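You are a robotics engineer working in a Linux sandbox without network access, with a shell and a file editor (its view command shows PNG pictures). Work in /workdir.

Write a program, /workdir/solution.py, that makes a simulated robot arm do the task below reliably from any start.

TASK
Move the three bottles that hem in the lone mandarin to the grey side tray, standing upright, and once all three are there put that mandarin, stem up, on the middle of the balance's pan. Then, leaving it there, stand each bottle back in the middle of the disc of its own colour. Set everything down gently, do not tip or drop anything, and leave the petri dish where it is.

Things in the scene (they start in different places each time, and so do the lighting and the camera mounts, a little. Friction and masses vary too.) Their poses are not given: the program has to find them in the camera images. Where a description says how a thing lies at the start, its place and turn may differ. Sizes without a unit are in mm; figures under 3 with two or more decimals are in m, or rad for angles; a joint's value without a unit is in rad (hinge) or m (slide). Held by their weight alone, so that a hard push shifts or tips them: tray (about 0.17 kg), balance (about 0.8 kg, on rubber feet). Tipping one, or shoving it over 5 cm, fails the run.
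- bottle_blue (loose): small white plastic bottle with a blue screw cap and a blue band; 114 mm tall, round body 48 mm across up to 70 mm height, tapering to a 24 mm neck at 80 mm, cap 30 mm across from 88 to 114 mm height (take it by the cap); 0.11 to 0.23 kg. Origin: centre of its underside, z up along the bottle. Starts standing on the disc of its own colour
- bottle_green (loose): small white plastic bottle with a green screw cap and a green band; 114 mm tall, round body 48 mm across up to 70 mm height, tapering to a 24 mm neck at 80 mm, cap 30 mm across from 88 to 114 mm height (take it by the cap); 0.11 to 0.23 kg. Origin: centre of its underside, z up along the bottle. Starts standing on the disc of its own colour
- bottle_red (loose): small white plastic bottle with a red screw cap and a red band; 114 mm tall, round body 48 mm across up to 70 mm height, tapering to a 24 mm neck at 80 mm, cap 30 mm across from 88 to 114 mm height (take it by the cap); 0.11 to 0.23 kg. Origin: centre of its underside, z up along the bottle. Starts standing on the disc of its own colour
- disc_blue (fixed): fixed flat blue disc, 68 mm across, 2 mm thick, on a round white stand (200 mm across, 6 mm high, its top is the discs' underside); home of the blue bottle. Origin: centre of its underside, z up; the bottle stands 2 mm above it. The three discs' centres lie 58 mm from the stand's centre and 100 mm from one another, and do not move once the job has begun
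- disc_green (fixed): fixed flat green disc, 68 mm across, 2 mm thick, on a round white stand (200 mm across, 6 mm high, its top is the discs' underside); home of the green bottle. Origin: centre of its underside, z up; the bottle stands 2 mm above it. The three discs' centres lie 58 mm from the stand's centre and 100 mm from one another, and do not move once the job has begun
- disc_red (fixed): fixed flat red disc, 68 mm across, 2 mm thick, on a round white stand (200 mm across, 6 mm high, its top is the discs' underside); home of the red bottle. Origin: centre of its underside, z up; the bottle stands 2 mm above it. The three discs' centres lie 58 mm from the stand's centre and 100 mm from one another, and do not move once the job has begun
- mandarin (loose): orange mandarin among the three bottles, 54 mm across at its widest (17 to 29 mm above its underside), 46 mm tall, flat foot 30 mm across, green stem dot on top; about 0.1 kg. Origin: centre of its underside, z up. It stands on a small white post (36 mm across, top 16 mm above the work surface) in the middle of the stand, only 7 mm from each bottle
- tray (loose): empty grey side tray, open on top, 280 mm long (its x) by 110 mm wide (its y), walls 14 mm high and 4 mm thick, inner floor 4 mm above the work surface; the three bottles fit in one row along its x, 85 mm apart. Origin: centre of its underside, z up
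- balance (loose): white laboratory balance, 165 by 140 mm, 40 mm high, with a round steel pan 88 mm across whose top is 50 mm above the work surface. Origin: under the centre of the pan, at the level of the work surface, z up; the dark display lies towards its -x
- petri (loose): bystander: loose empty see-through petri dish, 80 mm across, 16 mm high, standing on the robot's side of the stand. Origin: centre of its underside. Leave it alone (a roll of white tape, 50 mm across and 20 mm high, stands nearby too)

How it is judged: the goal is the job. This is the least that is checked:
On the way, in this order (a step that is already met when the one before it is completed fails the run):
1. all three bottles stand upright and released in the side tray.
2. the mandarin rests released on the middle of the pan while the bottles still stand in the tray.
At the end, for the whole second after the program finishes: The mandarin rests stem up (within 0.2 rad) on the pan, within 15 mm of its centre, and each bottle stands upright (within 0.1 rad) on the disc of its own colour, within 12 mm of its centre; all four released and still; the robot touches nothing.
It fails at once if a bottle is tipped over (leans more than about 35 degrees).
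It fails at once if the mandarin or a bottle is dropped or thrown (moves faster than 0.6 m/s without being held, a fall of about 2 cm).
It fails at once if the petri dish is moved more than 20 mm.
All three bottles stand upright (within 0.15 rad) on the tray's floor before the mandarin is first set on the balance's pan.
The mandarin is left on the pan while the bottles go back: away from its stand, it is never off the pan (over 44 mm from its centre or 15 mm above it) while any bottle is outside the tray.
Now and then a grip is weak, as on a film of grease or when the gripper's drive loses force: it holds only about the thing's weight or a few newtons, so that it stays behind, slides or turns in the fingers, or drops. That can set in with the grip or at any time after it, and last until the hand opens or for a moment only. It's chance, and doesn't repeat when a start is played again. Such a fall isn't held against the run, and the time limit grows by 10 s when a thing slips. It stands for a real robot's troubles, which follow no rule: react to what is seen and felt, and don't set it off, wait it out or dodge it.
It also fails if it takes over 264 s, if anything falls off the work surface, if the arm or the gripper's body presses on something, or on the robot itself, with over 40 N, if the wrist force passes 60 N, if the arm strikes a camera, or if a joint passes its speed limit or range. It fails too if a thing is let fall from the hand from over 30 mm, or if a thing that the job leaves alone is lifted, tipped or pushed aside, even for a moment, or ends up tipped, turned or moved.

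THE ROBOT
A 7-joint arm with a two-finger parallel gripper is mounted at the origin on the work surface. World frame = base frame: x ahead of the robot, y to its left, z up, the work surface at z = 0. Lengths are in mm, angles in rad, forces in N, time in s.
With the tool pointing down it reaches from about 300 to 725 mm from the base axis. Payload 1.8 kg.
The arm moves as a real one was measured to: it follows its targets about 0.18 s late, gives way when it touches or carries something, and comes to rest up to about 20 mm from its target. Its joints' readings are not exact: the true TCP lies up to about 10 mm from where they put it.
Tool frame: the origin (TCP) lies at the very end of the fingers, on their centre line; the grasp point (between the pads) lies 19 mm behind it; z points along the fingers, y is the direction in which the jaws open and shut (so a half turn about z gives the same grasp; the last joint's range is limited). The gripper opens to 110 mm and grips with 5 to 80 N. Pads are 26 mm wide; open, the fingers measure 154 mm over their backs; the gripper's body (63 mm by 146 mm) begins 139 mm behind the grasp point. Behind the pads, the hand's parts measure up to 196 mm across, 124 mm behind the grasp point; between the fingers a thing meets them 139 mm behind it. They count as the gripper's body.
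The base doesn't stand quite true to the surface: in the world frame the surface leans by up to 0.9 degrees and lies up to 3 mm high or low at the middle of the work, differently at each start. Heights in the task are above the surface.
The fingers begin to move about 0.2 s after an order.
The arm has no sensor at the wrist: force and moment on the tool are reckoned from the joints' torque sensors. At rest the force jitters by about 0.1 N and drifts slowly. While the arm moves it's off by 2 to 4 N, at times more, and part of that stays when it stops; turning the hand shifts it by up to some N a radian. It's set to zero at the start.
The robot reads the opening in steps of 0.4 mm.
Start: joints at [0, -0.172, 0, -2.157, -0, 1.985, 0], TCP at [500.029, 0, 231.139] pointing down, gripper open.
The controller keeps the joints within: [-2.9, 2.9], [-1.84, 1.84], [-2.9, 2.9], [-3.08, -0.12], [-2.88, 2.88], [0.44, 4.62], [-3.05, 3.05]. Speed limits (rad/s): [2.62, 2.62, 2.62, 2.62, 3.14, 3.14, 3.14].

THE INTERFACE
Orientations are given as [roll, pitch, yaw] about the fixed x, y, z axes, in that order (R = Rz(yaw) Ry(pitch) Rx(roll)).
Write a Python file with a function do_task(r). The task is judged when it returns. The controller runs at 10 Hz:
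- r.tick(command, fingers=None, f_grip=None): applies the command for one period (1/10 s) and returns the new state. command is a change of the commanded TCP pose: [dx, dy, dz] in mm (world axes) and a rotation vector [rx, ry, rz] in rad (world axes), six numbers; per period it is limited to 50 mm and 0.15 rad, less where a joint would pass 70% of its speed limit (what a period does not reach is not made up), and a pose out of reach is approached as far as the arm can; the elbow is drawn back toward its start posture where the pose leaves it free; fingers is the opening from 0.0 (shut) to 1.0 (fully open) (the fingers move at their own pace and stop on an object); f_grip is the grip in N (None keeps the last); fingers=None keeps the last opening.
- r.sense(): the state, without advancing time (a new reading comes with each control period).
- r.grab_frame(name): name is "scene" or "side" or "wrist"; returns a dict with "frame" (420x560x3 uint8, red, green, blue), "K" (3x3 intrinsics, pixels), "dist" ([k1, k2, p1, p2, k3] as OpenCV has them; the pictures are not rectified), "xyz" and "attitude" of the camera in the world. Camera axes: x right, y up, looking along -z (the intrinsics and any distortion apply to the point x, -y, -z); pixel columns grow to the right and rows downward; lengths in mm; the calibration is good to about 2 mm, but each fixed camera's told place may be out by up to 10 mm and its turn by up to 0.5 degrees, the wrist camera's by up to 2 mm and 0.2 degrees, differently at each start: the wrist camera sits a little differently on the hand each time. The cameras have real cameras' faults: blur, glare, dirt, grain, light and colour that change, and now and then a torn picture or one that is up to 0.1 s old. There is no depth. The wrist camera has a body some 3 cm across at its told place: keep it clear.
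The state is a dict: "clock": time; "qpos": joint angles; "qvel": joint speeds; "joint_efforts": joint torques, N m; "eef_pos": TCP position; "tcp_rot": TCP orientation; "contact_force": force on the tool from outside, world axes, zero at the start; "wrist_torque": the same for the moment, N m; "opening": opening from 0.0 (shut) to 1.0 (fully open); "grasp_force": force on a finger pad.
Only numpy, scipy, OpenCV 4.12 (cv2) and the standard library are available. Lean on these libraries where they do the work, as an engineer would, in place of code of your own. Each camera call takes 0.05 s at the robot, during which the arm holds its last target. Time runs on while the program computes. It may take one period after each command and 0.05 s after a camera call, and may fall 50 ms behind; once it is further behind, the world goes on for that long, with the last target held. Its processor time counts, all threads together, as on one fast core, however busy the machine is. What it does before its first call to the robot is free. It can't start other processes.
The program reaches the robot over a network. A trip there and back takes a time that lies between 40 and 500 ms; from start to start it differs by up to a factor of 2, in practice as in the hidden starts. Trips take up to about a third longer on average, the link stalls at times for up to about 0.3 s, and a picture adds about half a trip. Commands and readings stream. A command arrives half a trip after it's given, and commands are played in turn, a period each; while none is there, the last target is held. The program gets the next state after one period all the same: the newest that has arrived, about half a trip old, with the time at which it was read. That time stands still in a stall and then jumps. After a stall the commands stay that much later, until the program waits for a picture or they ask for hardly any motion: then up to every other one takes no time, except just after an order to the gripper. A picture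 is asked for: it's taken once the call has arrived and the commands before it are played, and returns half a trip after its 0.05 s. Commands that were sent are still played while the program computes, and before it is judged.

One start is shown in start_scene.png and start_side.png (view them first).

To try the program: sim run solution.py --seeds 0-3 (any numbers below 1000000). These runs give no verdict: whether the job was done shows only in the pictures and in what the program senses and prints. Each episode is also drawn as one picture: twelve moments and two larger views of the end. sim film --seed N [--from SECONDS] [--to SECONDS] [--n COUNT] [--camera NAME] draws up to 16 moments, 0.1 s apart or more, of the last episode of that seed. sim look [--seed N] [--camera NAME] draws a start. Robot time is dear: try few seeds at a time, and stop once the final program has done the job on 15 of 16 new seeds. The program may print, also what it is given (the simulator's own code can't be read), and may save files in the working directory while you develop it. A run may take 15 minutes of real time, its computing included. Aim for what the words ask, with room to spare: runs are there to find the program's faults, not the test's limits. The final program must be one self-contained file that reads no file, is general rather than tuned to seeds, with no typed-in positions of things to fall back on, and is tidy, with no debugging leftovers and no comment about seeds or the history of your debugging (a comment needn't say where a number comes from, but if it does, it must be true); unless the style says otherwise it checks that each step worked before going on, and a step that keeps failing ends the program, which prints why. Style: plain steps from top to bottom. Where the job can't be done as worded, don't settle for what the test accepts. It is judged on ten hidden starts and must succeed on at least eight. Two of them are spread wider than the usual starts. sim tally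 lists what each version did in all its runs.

View /workdir/start_scene.png

View /workdir/start_side.png

```bash
cd /workdir; ls -la; sim --help; sim run --help; sim look --help; sim film --help; nproc; python3 -V
```

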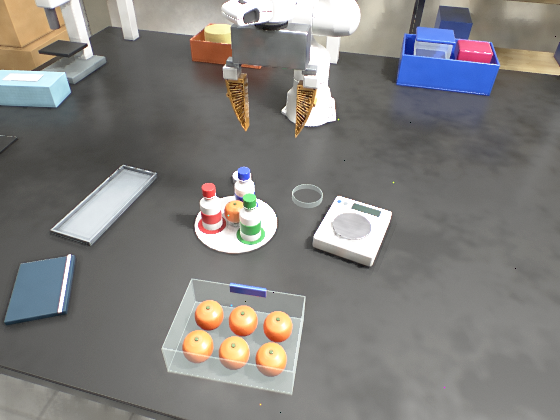

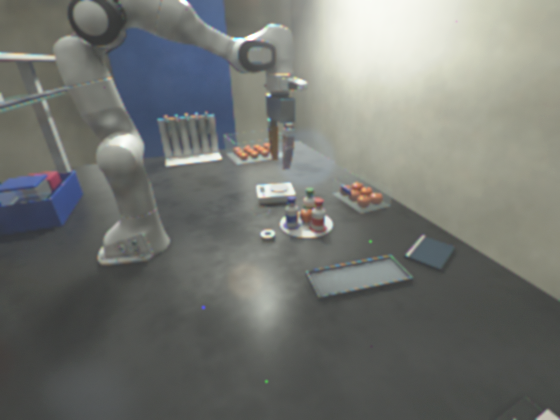

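```text
total 540
drwxr-xr-x  3 agent agent   4096 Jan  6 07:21 .
drwxr-xr-x 23 root  root    4096 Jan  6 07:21 ..
drwxr-xr-x  2 agent agent   4096 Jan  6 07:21 pics
-rw-r--r--  1 agent agent 297256 Jan  1  1970 start_scene.png
-rw-r--r--  1 agent agent 240384 Jan  1  1970 start_side.png
usage: sim [-h] {run,look,film,tally} ...

positional arguments:
  {run,look,film,tally}

options:
  -h, --help            show this help message and exit
usage: sim run [-h] [--seeds SEEDS] [--film] program

positional arguments:
  program

options:
  -h, --help     show this help message and exit
  --seeds SEEDS
  --film
usage: sim look [-h] [--seed SEED] [--camera CAMERA]

options:
  -h, --help       show this help message and exit
  --seed SEED
  --camera CAMERA
usage: sim film [-h] [--seed SEED] [--from START] [--to STOP] [--n N]
                [--camera CAMERA]

options:
  -h, --help       show this help message and exit
  --seed SEED
  --from START
  --to STOP
  --n N
  --camera CAMERA
4
Python 3.13.15
```

```bash
cd /workdir; ls pics; for s in 0 1 2 3; do sim look --seed $s; done; sim look --seed 0 --camera wrist; ls pics; sim tally
```

```text
picture: /workdir/pics/look_1.png
picture: /workdir/pics/look_2.png
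picture: /workdir/pics/look_3.png
picture: /workdir/pics/look_4.png
picture: /workdir/pics/look_5.png
look_1.png
look_2.png
look_3.png
look_4.png
look_5.png
no runs yet
```

```bash
cd /workdir; python3 -c "
import cv2,numpy as np
ims=[cv2.imread(f'pics/look_{i}.png') for i in range(1,6)]
print([i.shape for i in ims])
cv2.imwrite('m.png',np.vstack([np.hstack(ims[:2]),np.hstack(ims[2:4])]))
"; python3 -c "import matplotlib; print(1)"; pip list 2>/dev/null
```

View /workdir/m.png

View /workdir/pics/look_5.png

```text
[(420, 560, 3), (420, 560, 3), (420, 560, 3), (420, 560, 3), (420, 560, 3)]
Traceback (most recent call last):
  File "<string>", line 1, in <module>
    import matplotlib; print(1)
    ^^^^^^^^^^^^^^^^^
ModuleNotFoundError: No module named 'matplotlib'
```

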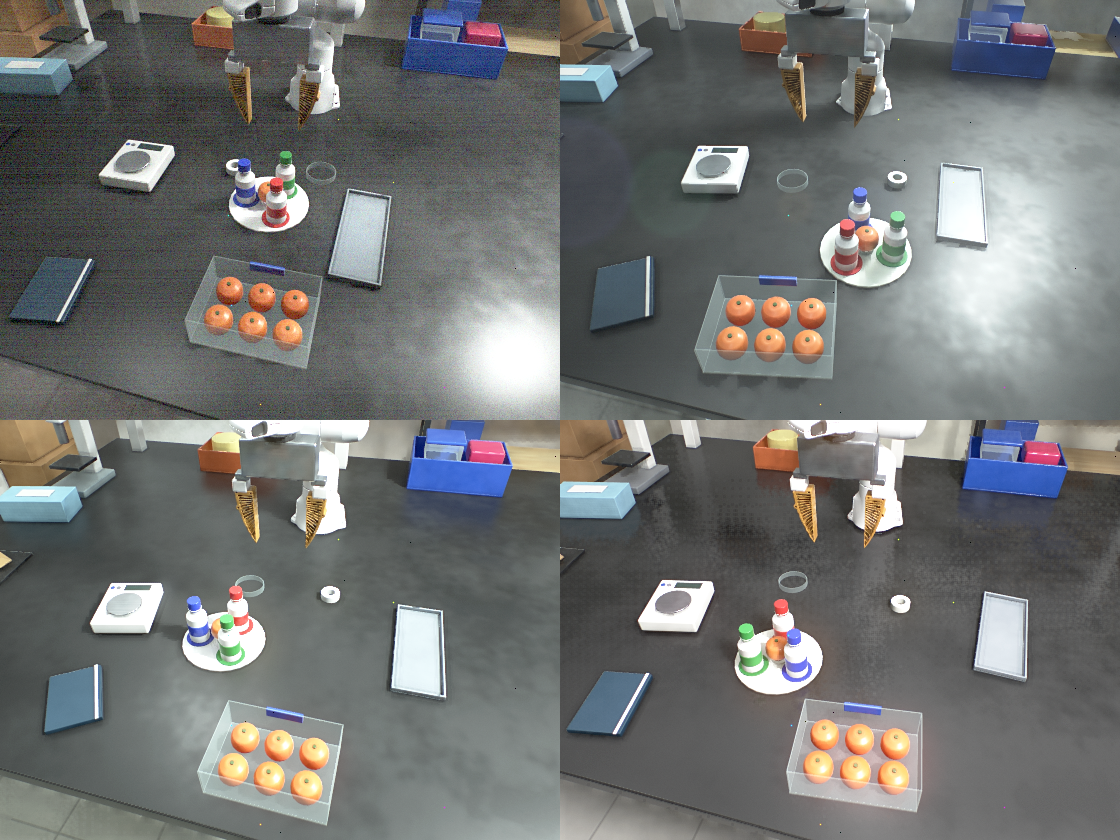

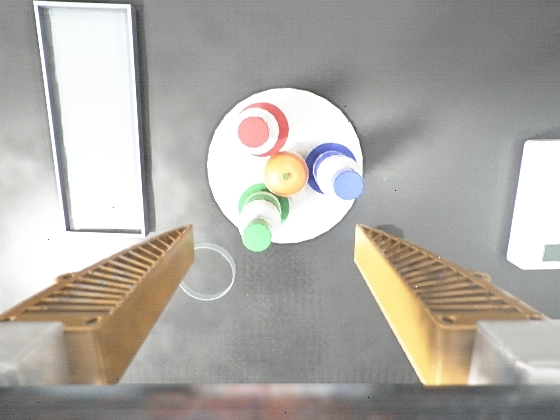

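```bash
cd /workdir; mkdir -p data; cat > probe.py <<'E'
import numpy as np, pickle, time, os
from scipy.spatial.transform import Rotation as Rot
def do_task(r):
    log=[];fr=[]
    s=r.sense(); print(s)
    tag=str(int(time.time()*1000)%10**8)
    def grab(n):
        f=r.grab_frame(n); f['state']=r.sense(); f['name']=n; fr.append(f); return f
    for n in ('scene','side','wrist'):
        f=grab(n); print(n,{k:v for k,v in f.items() if k not in('frame','state')}, r.sense()['clock'])
    cmd=np.array(s['eef_pos'],float); cy=[0.]
    def go(p,yaw=0,v=200,fingers=None,wait=10):
        p=np.array(p,float); p0=cmd.copy(); y0=cy[0]
        n=int(max(np.linalg.norm(p-p0)/v*1.5,abs(yaw-y0)/0.8*1.5)*10)+3
        for i in range(1,n+1+wait):
            t=min(i/n,1); u=t*t*(3-2*t)
            q=p0+(p-p0)*u; y=y0+(yaw-y0)*u
            st=r.tick(list(q-cmd)+[0,0,y-cy[0]],fingers=fingers); cmd[:]=q; cy[0]=y
            log.append((cmd.copy(),y,st))
        print(p,yaw,np.round(np.array(st['eef_pos'])-p,1),np.round(st['tcp_rot'],3),np.round(st['contact_force'],1),st['clock'])
    go([500,0,330]); grab('wrist');grab('scene')
    go([480,250,250]); grab('wrist');grab('scene')
    go([480,-250,250]); grab('wrist');grab('scene')
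    go([500,0,200]); grab('wrist');grab('scene')
    go([500,0,200],1.0,fingers=0.5); grab('wrist');grab('scene')
    go([500,0,200],-1.0,fingers=0.27); grab('wrist');grab('scene')
    go([500,0,150],0,fingers=0.0); grab('wrist');grab('scene')
    pickle.dump((log,fr),open(f'data/probe_{tag}.pkl','wb'))
E
time sim run probe.py --seeds 0-1; ls data
```

```text
seed 0: ran (34.92 s)
  peaks (forces smoothed over 0.04 s; joint_speed as a share of its limit): {'wrist_N': 0.99, 'joint_speed': 0.24}
  printed:
    {'clock': 0.0, 'qpos': array([-1.06589894e-06, -1.69341364e-01,  2.42478762e-06, -2.15625269e+00,
            1.69551828e-07,  1.98542201e+00,  2.30047603e-06]), 'qvel': array([-1.56413928e-03, -7.71456602e-04, -1.47313484e-03, -8.78801695e-05,
            4.54368643e-04,  2.82656869e-03,  1.99934781e-04]), 'joint_efforts': array([ -0.23570768, -27.25501985,  -0.42050774,  25.21604353,
             0.72980516,   2.64746154,  -0.04657903]), 'eef_pos': array([5.00123759e+02, 6.68295061e-04, 2.30196552e+02]), 'tcp_rot': array([ 3.14159240e+00,  1.48931167e-03, -1.04518631e-06]), 'contact_force': array([0., 0., 0.]), 'wrist_torque': array([-0.00350954, -0.0022701 , -0.00527891]), 'grasp_force': 0.0, 'opening': 1.0002533936651583}
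    scene {'K': array([[428.39125,   0.     , 276.79625],
           [  0.     , 428.39125, 189.97875],
           [  0.     ,   0.     ,   1.     ]]), 'dist': array([0., 0., 0., 0., 0.]), 'xyz': array([1260.94422587,  205.80913248,  750.71395949]), 'attitude': array([ 0.84514696, -0.01821122,  1.83096694]), 'name': 'scene'} 0.35
    side {'K': array([[293.  ,   0.  , 283.25],
           [  0.  , 293.  , 209.5 ],
           [  0.  ,   0.  ,   1.  ]]), 'dist': array([-0.0212,  0.    ,  0.    ,  0.    ,  0.    ]), 'xyz': array([ 185.03830092, -985.55006111,  528.88303122]), 'attitude': array([ 1.13215934, -0.00218534, -0.3124061 ]), 'name': 'side'} 0.8833
    wrist {'K': array([[342.46625,   0.     , 279.59625],
           [  0.     , 341.97625, 205.88625],
           [  0.     ,   0.     ,   1.     ]]), 'dist': array([-5.494e-02,  6.203e-02,  2.200e-04, -4.000e-05, -2.105e-02]), 'xyz': array([575.42805433,  -4.00087479, 451.58730943]), 'attitude': array([-2.31121591e-01, -2.75090983e-04, -1.57195450e+00]), 'name': 'wrist'} 1.3833
    [500.   0. 330.] 0 [ 4.   0.  -4.6] [ 3.142 -0.014  0.   ] [ 0.3  0.1 -1.2] 3.375
    [480. 250. 250.] 0 [-7.7 -5.5 -2.5] [3.135 0.013 0.018] [ 0.   0.1 -1. ] 7.5833
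    [ 480. -250.  250.] 0 [-7.2  1.2 -2.9] [ 3.134  0.01  -0.012] [-1.5  0.2 -0. ] 13.6
    [500.   0. 200.] 0 [-1.4 -3.8 -1. ] [3.135 0.023 0.021] [-1.  -1.3 -1.4] 17.8583
    [500.   0. 200.] 1.0 [-1.9  1.6 -1.2] [-3.119  0.009  0.982] [-4.2 -0.2 -0.6] 22.0083
    [500.   0. 200.] -1.0 [-1.5 -0.9 -1.2] [ 3.123  0.012 -0.98 ] [ 1.9 -2.  -0.8] 28.15
    [500.   0. 150.] 0 [-3.9  1.7  1.7] [-3.136  0.018 -0.018] [0.  0.4 0.5] 32.475
seed 1: ran (36.13 s)
  peaks (forces smoothed over 0.04 s; joint_speed as a share of its limit): {'wrist_N': 1.0, 'joint_speed': 0.24}
  printed:
    {'clock': 0.0, 'qpos': array([ 1.11189757e-07, -1.69318383e-01,  5.05873745e-07, -2.15625263e+00,
            1.31886223e-06,  1.98543333e+00, -7.79151283e-07]), 'qvel': array([-0.00128449, -0.00015151,  0.00151165,  0.00151634,  0.00083539,
            0.001605  ,  0.00091027]), 'joint_efforts': array([ 4.72237909e-03, -2.68881327e+01, -1.37878239e-01,  2.53110304e+01,
            7.60101662e-01,  2.68949269e+00, -4.76866239e-02]), 'eef_pos': array([5.00125365e+02, 6.69905949e-04, 2.30186078e+02]), 'tcp_rot': array([-3.14159153e+00,  1.50091637e-03,  8.57539224e-07]), 'contact_force': array([0., 0., 0.]), 'wrist_torque': array([ 0.00520928, -0.01191858,  0.00352623]), 'grasp_force': 0.0, 'opening': 1.0002533936651583}
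    scene {'K': array([[428.39125,   0.     , 276.79625],
           [  0.     , 428.39125, 189.97875],
           [  0.     ,   0.     ,   1.     ]]), 'dist': array([0., 0., 0., 0., 0.]), 'xyz': array([1273.94661729,  192.39884188,  694.44927134]), 'attitude': array([ 0.87582785, -0.01102656,  1.79578834]), 'name': 'scene'} 0.3833
    side {'K': array([[293.  ,   0.  , 283.25],
           [  0.  , 293.  , 209.5 ],
           [  0.  ,   0.  ,   1.  ]]), 'dist': array([-0.0212,  0.    ,  0.    ,  0.    ,  0.    ]), 'xyz': array([ 191.43377131, -966.7336562 ,  553.78616407]), 'attitude': array([ 1.10355129,  0.03762316, -0.32915125]), 'name': 'side'} 0.9833
    wrist {'K': array([[342.46625,   0.     , 279.59625],
           [  0.     , 341.97625, 205.88625],
           [  0.     ,   0.     ,   1.     ]]), 'dist': array([-5.494e-02,  6.203e-02,  2.200e-04, -4.000e-05, -2.105e-02]), 'xyz': array([575.43182005,  -4.00139566, 451.57708661]), 'attitude': array([-2.31134295e-01, -2.74639618e-04, -1.57195519e+00]), 'name': 'wrist'} 1.575
    [500.   0. 330.] 0 [ 4.  -0.  -4.5] [-3.142 -0.014 -0.   ] [ 0.3  1.4 -0.6] 3.5833
    [480. 250. 250.] 0 [-7.7 -5.5 -2.5] [3.135 0.013 0.018] [0.8 0.2 0.8] 7.9917
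    [ 480. -250.  250.] 0 [-7.2  1.2 -2.9] [ 3.134  0.01  -0.012] [ 0.6  1.7 -1. ] 14.2167
    [500.   0. 200.] 0 [-1.4 -3.9 -1. ] [3.135 0.023 0.021] [ 0.3 -0.7  0.5] 18.55
    [500.   0. 200.] 1.0 [-1.9  1.6 -1.2] [-3.119  0.009  0.982] [1.7 3.  0.7] 22.9167
    [500.   0. 200.] -1.0 [-1.5 -0.9 -1.2] [ 3.123  0.012 -0.98 ] [-1.7  0.1 -0.7] 29.0917
    [500.   0. 150.] 0 [-3.9  1.6  1.7] [-3.136  0.018 -0.018] [-0.1  0.1  0.9] 33.45
seed 0 drawn, picture: /workdir/pics/film_2_0.png
seed 1 drawn, picture: /workdir/pics/film_2_1.png
2 run
probe_20128414.pkl
probe_20128520.pkl

real	0m41.562s
user	0m0.036s
sys	0m0.009s
```

```bash
cd /workdir; cat > v.py <<'E'
import pickle,sys,cv2,numpy as np,glob
from scipy.spatial.transform import Rotation as Rot
np.set_printoptions(precision=3,suppress=True,linewidth=200)
for k,fn in enumerate(sorted(glob.glob('data/probe*'))):
    log,fr=pickle.load(open(fn,'rb'))
    w=[f for f in fr if f['name']=='wrist']
    for f in w:
        s=f['state'];R=Rot.from_euler('xyz',s['tcp_rot']);Rc=Rot.from_euler('xyz',f['attitude'])
        print(R.inv().apply(f['xyz']-s['eef_pos']),(R.inv()*Rc).as_euler('xyz'),s['opening'])
    ims=[f['frame'][...,::-1] for f in w]+[fr[-1]['frame'][...,::-1]]
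    cv2.imwrite(f'm{k}.png',np.vstack([np.hstack(ims[i:i+3]) for i in (0,3,6)]))
    if k==0:
        for c,y,s in log[:110]: print(round(s['clock'],2),c,s['eef_pos']-c,s['contact_force'],s['tcp_rot'])
E
python3 v.py
```

View /workdir/m0.png

View /workdir/m1.png

View /workdir/pics/film_2_0.png

```text
[  74.974    4.001 -221.503] [2.912 0.    1.572] 1.0002533936651583
[  74.974    4.002 -221.503] [2.912 0.    1.572] 1.0002533936651583
[  74.995    4.012 -221.472] [2.912 0.001 1.572] 1.0002533936651583
[  74.954    4.005 -221.576] [2.912 0.    1.572] 1.0002533936651583
[  74.979    4.018 -221.472] [2.912 0.001 1.572] 1.0002533936651583
[  74.975    4.003 -221.503] [2.912 0.    1.572] 0.5001266968325792
[  74.974    3.991 -221.503] [2.912 0.    1.572] 0.27076923076923076
[  74.974    4.003 -221.502] [2.912 0.    1.572] 0.00318552036199095
1.69 [500.122   0.001 232.981] [ 0.004 -0.001 -2.793] [-0.099  0.063  0.063] [3.142 0.001 0.   ]
1.77 [500.112   0.001 240.567] [  0.014  -0.001 -10.378] [-0.051  0.141  0.103] [ 3.142  0.001 -0.   ]
1.87 [500.098   0.001 251.746] [  0.027   0.    -21.56 ] [-0.202  0.199  0.133] [-3.142  0.002  0.   ]
1.99 [500.081   0.    265.321] [  0.043   0.    -35.135] [-0.072  0.135  0.054] [-3.142  0.002 -0.   ]
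2.09 [500.063   0.    280.093] [  0.064   0.001 -49.906] [-0.08   0.08   0.051] [-3.142  0.001  0.   ]
2.16 [500.044   0.    294.865] [  0.081  -0.    -64.678] [-0.098 -0.067  0.056] [-3.142  0.001 -0.   ]
2.28 [500.027   0.    308.44 ] [  0.728  -0.    -77.558] [-0.605  0.544 -0.809] [3.142 0.    0.   ]
2.39 [500.013   0.    319.619] [  2.771   0.001 -83.86 ] [ 0.549  1.443 -1.74 ] [-3.142 -0.003  0.   ]
2.48 [500.004   0.    327.205] [  3.462  -0.001 -83.602] [ 0.115  0.936 -2.207] [ 3.142 -0.003  0.   ]
2.59 [500.   0. 330.] [  3.891   0.    -70.259] [ 0.501  1.442 -1.761] [ 3.142 -0.003  0.   ]
2.69 [500.   0. 330.] [  3.922   0.001 -53.962] [ 0.629  0.988 -0.55 ] [-3.142 -0.005 -0.   ]
2.78 [500.   0. 330.] [  3.737   0.    -39.121] [ 0.005  1.646 -0.506] [-3.142 -0.008  0.   ]
2.88 [500.   0. 330.] [  3.54    0.001 -24.798] [-0.352  0.336  0.21 ] [-3.142 -0.01   0.   ]
2.98 [500.   0. 330.] [  3.631   0.001 -13.784] [-0.372  0.643  0.31 ] [-3.142 -0.012  0.   ]
3.09 [500.   0. 330.] [ 4.142 -0.001 -6.734] [-0.135  1.302  0.148] [-3.142 -0.014 -0.   ]
3.19 [500.   0. 330.] [ 4.406  0.001 -4.519] [ 0.412  1.062 -0.185] [-3.142 -0.015  0.   ]
3.27 [500.   0. 330.] [ 4.28   0.    -4.459] [ 0.553  1.055 -0.606] [ 3.142 -0.015  0.   ]
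3.38 [500.   0. 330.] [ 4.073  0.001 -4.513] [ 0.066  1.258 -0.219] [-3.142 -0.014  0.   ]
3.48 [500.   0. 330.] [ 4.032 -0.    -4.522] [ 0.384  1.212 -0.218] [ 3.142 -0.014 -0.   ]
3.58 [500.   0. 330.] [ 4.006 -0.    -4.532] [ 0.325  1.38  -0.555] [-3.142 -0.014 -0.   ]
4.88 [499.88    1.503 329.519] [ 4.117 -1.502 -4.055] [ 0.148  1.526 -0.755] [-3.142 -0.014 -0.   ]
4.97 [499.534   5.823 328.137] [ 4.463 -5.823 -2.671] [ 0.156  1.439 -0.565] [-3.142 -0.014 -0.   ]
5.08 [498.986  12.678 325.943] [  5.011 -12.678  -0.476] [ 0.141  1.661 -0.565] [-3.142 -0.014 -0.   ]
5.18 [498.257  21.788 323.028] [  5.739 -21.789   2.437] [ 0.143  1.6   -0.471] [-3.142 -0.014 -0.   ]
5.28 [497.37   32.87  319.482] [  6.626 -32.87    5.984] [ 0.32   1.597 -0.389] [-3.142 -0.014 -0.   ]
5.38 [496.349  45.642 315.394] [  7.648 -45.613  10.071] [ 0.172  1.325 -0.668] [ 3.142 -0.014  0.   ]
5.49 [495.214  59.823 310.856] [  8.781 -58.488  14.609] [ 0.13   0.381 -0.366] [ 3.141 -0.014  0.003]
5.59 [493.989  75.131 305.958] [  9.979 -69.846  19.48 ] [-0.523 -0.004  0.104] [ 3.14  -0.014  0.01 ]
5.64 [492.697  91.285 300.789] [ 11.169 -82.865  24.484] [-0.412 -0.58   0.15 ] [ 3.139 -0.014  0.012]
5.78 [491.36  108.002 295.44 ] [ 10.798 -87.425  27.63 ] [ 0.645 -0.558  0.671] [ 3.137 -0.009  0.016]
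5.89 [490. 125. 290.] [  8.868 -90.256  29.124] [0.265 0.579 0.067] [ 3.134 -0.001  0.017]
5.97 [488.64  141.998 284.56 ] [  7.181 -95.674  31.102] [-1.114 -0.189  0.199] [3.132 0.005 0.018]
6.09 [487.303 158.715 279.211] [  4.755 -95.182  31.287] [ 0.855  0.662 -0.065] [3.131 0.013 0.019]
6.17 [486.011 174.869 274.042] [   4.764 -100.081   33.021] [-0.427 -0.447  0.311] [3.13  0.014 0.019]
6.28 [484.786 190.177 269.144] [  4.641 -98.974  32.685] [-0.118 -0.09  -0.651] [3.129 0.013 0.019]
6.38 [483.651 204.358 264.606] [  4.476 -95.813  31.558] [ 0.099 -0.423  0.694] [3.129 0.013 0.019]
6.48 [482.63  217.13  260.518] [  4.152 -91.804  30.155] [ 1.948 -0.389 -0.556] [3.128 0.012 0.019]
6.58 [481.743 228.212 256.972] [  3.589 -85.915  28.155] [0.671 0.493 0.276] [3.128 0.011 0.019]
6.68 [481.014 237.322 254.057] [  2.861 -78.416  25.632] [-0.092  0.52   0.199] [3.127 0.01  0.02 ]
6.79 [480.466 244.177 251.863] [  1.775 -68.081  21.972] [ 1.258  0.681 -0.273] [3.127 0.01  0.02 ]
6.87 [480.12  248.497 250.481] [  0.842 -61.243  19.269] [ 1.104  1.339 -0.049] [3.127 0.01  0.02 ]
6.99 [480. 250. 250.] [ -1.367 -45.81   13.148] [1.759 0.596 0.681] [3.128 0.01  0.02 ]
7.09 [480. 250. 250.] [ -3.282 -34.025   8.292] [ 0.153  0.392 -0.036] [3.129 0.01  0.019]
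7.19 [480. 250. 250.] [ -5.105 -24.088   4.027] [ 0.39   0.221 -0.051] [3.131 0.011 0.019]
7.28 [480. 250. 250.] [ -6.566 -16.817   0.799] [-0.094  0.446  0.139] [3.132 0.012 0.019]
7.38 [480. 250. 250.] [ -7.679 -11.362  -1.512] [ 0.629 -0.157  0.829] [3.132 0.013 0.019]
7.49 [480. 250. 250.] [-8.432 -7.006 -2.987] [-0.554  1.064  0.206] [3.133 0.014 0.019]
7.59 [480. 250. 250.] [-8.576 -5.388 -3.235] [-0.129  0.677  0.325] [3.133 0.014 0.019]
7.68 [480. 250. 250.] [-8.382 -5.025 -3.008] [0.29  0.364 0.356] [3.134 0.014 0.019]
7.74 [480. 250. 250.] [-8.169 -5.095 -2.808] [0.507 0.386 0.645] [3.134 0.013 0.019]
7.89 [480. 250. 250.] [-7.747 -5.456 -2.511] [0.653 0.259 0.521] [3.135 0.013 0.018]
7.99 [480. 250. 250.] [-7.704 -5.516 -2.464] [0.827 0.18  0.804] [3.135 0.013 0.018]
9.29 [480.    249.078 250.   ] [-8.036 -3.887 -2.275] [0.179 0.541 1.004] [3.137 0.014 0.018]
9.39 [480.    246.375 250.   ] [-8.035 -1.183 -2.274] [0.294 0.39  0.98 ] [3.137 0.014 0.018]
9.51 [480.    241.984 250.   ] [-8.037  3.206 -2.276] [0.298 0.314 0.962] [3.137 0.014 0.018]
9.61 [480. 236. 250.] [-8.036  9.19  -2.276] [0.329 0.382 1.045] [3.137 0.014 0.018]
9.72 [480.    228.516 250.   ] [-8.015 16.635 -2.272] [0.332 0.496 1.104] [3.137 0.014 0.018]
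9.81 [480.    219.625 250.   ] [-7.846 25.203 -2.255] [-0.403  0.501  1.137] [3.137 0.014 0.018]
9.91 [480.    209.422 250.   ] [-7.235 34.24  -2.223] [-1.04   0.913  0.39 ] [3.138 0.014 0.015]
9.99 [480. 198. 250.] [-6.249 43.748 -2.193] [-0.827  0.624 -0.705] [3.138 0.014 0.011]
10.07 [480.    185.453 250.   ] [-4.962 53.769 -2.161] [ 0.286  1.06  -0.034] [3.139 0.014 0.006]
10.18 [480.    171.875 250.   ] [-2.509 62.431 -2.111] [1.393 1.112 0.387] [ 3.139  0.014 -0.005]
10.3 [480.    157.359 250.   ] [ 0.853 69.513 -2.216] [ 0.738  1.606 -0.611] [ 3.14   0.015 -0.012]
10.41 [480. 142. 250.] [ 2.954 76.161 -2.896] [0.753 1.053 0.397] [ 3.141  0.017 -0.014]
10.52 [480.    125.891 250.   ] [ 3.795 81.525 -3.482] [1.023 2.289 0.131] [ 3.141  0.02  -0.014]
10.61 [480.    109.125 250.   ] [ 3.945 87.751 -3.529] [ 1.903  1.157 -1.311] [ 3.141  0.021 -0.014]
10.7 [480.     91.797 250.   ] [ 3.973 93.057 -3.213] [ 0.463  1.675 -0.713] [ 3.141  0.022 -0.014]
10.78 [480.  74. 250.] [ 3.951 98.839 -2.787] [1.441 1.546 0.618] [ 3.141  0.022 -0.014]
10.9 [480.     55.828 250.   ] [ 3.836 98.892 -2.236] [ 0.871  1.274 -0.087] [ 3.141  0.022 -0.015]
10.97 [480.     37.375 250.   ] [  3.705 105.112  -1.989] [0.784 1.875 0.721] [-3.142  0.022 -0.015]
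11.11 [480.     18.734 250.   ] [  3.389 101.162  -1.752] [ 0.42   1.382 -1.305] [-3.141  0.023 -0.015]
11.21 [480.   0. 250.] [  3.122 102.361  -1.676] [ 0.153  0.237 -0.257] [-3.141  0.023 -0.015]
11.32 [480.    -18.734 250.   ] [  2.828 101.604  -1.622] [1.147 1.957 0.264] [-3.141  0.024 -0.015]
11.41 [480.    -37.375 250.   ] [  2.571 103.416  -1.576] [0.271 1.178 0.36 ] [-3.14   0.024 -0.016]
11.51 [480.    -55.828 250.   ] [  2.241 103.792  -1.513] [ 1.353  0.844 -0.365] [-3.139  0.024 -0.016]
11.58 [480. -74. 250.] [  1.966 109.068  -1.457] [ 1.244  1.773 -0.406] [-3.139  0.024 -0.016]
11.7 [480.    -91.797 250.   ] [  1.591 106.396  -1.412] [-0.089  1.334 -0.583] [-3.138  0.024 -0.016]
11.82 [ 480.    -109.125  250.   ] [  1.271 102.188  -1.398] [0.079 0.52  0.017] [-3.137  0.023 -0.016]
11.92 [ 480.    -125.891  250.   ] [  0.624 100.066  -1.607] [ 0.742  1.264 -0.532] [-3.136  0.023 -0.016]
12.02 [ 480. -142.  250.] [-0.617 97.509 -1.901] [ 1.38   0.173 -0.39 ] [-3.135  0.023 -0.016]
12.07 [ 480.    -157.359  250.   ] [ -1.31  103.741  -2.01 ] [0.86  0.152 0.673] [-3.134  0.023 -0.016]
12.2 [ 480.    -171.875  250.   ] [-3.482 94.79  -2.206] [ 0.42   1.338 -0.124] [-3.131  0.02  -0.016]
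12.29 [ 480.    -185.453  250.   ] [-5.279 93.049 -2.279] [0.358 0.967 1.237] [-3.13   0.017 -0.016]
12.41 [ 480. -198.  250.] [-7.798 87.047 -2.252] [0.23  1.042 0.46 ] [-3.127  0.013 -0.015]
12.49 [ 480.    -209.422  250.   ] [-9.232 85.543 -1.976] [0.12  1.55  0.204] [-3.126  0.011 -0.015]
12.62 [ 480.    -219.625  250.   ] [-10.296  76.574  -1.464] [0.26  1.812 0.601] [-3.126  0.009 -0.014]
12.68 [ 480.    -228.516  250.   ] [-10.477  75.438  -1.337] [0.037 0.98  0.549] [-3.127  0.008 -0.014]
12.82 [ 480. -236.  250.] [-10.47   63.751  -1.486] [ 0.98   0.909 -0.38 ] [-3.131  0.008 -0.014]
12.92 [ 480.    -241.984  250.   ] [-10.324  56.633  -1.797] [ 0.765  0.75  -0.408] [-3.134  0.009 -0.013]
13.01 [ 480.    -246.375  250.   ] [-10.159  49.709  -2.052] [ 0.475 -0.676  0.849] [-3.137  0.01  -0.012]
13.07 [ 480.    -249.078  250.   ] [-10.064  45.536  -2.174] [0.451 1.324 0.162] [-3.139  0.01  -0.012]
13.19 [ 480. -250.  250.] [-9.914 32.787 -2.353] [-0.771  0.675  0.138] [ 3.14   0.011 -0.011]
13.32 [ 480. -250.  250.] [-9.761 21.077 -2.504] [0.702 1.685 0.449] [ 3.136  0.011 -0.011]
13.41 [ 480. -250.  250.] [-9.516 14.151 -2.637] [0.292 0.46  0.456] [ 3.136  0.011 -0.011]
13.49 [ 480. -250.  250.] [-9.285  8.955 -2.781] [0.614 1.596 0.746] [ 3.135  0.011 -0.012]
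13.62 [ 480. -250.  250.] [-8.972  3.186 -2.996] [ 0.065  0.709 -0.579] [ 3.135  0.01  -0.012]
13.69 [ 480. -250.  250.] [-8.714  1.174 -3.097] [ 0.506  1.268 -0.271] [ 3.135  0.01  -0.013]
13.81 [ 480. -250.  250.] [-8.149  0.157 -3.182] [ 0.812  1.526 -0.912] [ 3.135  0.01  -0.013]
13.91 [ 480. -250.  250.] [-7.651  0.489 -3.165] [ 0.335  1.667 -1.212] [ 3.135  0.01  -0.012]
13.98 [ 480. -250.  250.] [-7.381  0.882 -3.105] [ 0.314  1.744 -0.91 ] [ 3.134  0.01  -0.012]
14.12 [ 480. -250.  250.] [-7.191  1.21  -2.987] [ 0.342  1.571 -0.907] [ 3.134  0.01  -0.011]
14.22 [ 480. -250.  250.] [-7.209  1.157 -2.91 ] [ 0.565  1.669 -0.985] [ 3.134  0.01  -0.012]
15.48 [ 480.12  -248.497  249.699] [-7.555 -0.714 -2.667] [ 0.037  1.569 -0.828] [ 3.134  0.011 -0.012]
15.53 [ 480.466 -244.177  248.835] [-7.9   -5.035 -1.802] [ 0.037  1.613 -0.9  ] [ 3.134  0.011 -0.012]
15.69 [ 481.014 -237.322  247.464] [ -8.449 -11.89   -0.431] [ 0.151  1.568 -0.865] [ 3.134  0.011 -0.012]
15.78 [ 481.743 -228.212  245.642] [ -9.178 -21.001   1.39 ] [ 0.081  1.626 -0.9  ] [ 3.134  0.011 -0.012]
15.89 [ 482.63  -217.13   243.426] [-10.055 -32.069   3.609] [-0.123  1.544 -1.119] [ 3.134  0.011 -0.012]
15.97 [ 483.651 -204.358  240.872] [-10.939 -44.58    6.18 ] [-0.407  1.19  -0.766] [ 3.134  0.011 -0.012]
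16.09 [ 484.786 -190.177  238.035] [-11.178 -57.061   9.072] [-0.48  -0.363  0.032] [ 3.134  0.01  -0.009]
16.19 [ 486.011 -174.869  234.974] [-10.54  -68.775  12.201] [-0.792 -0.323  0.047] [ 3.134  0.01  -0.002]
[  74.974    4.    -221.502] [2.912 0.    1.572] 1.0002533936651583
[  74.974    4.004 -221.506] [2.912 0.    1.572] 1.0002533936651583
[  74.994    4.01  -221.472] [2.912 0.001 1.572] 1.0002533936651583
[  74.951    4.015 -221.572] [2.912 0.    1.572] 1.0002533936651583
[  74.981    4.024 -221.465] [2.912 0.001 1.572] 1.0002533936651583
[  74.975    4.002 -221.503] [2.912 0.    1.572] 0.5001266968325792
[  74.975    3.99  -221.502] [2.912 0.    1.572] 0.27076923076923076
[  74.975    4.003 -221.504] [2.912 0.    1.572] 0.00318552036199095
```

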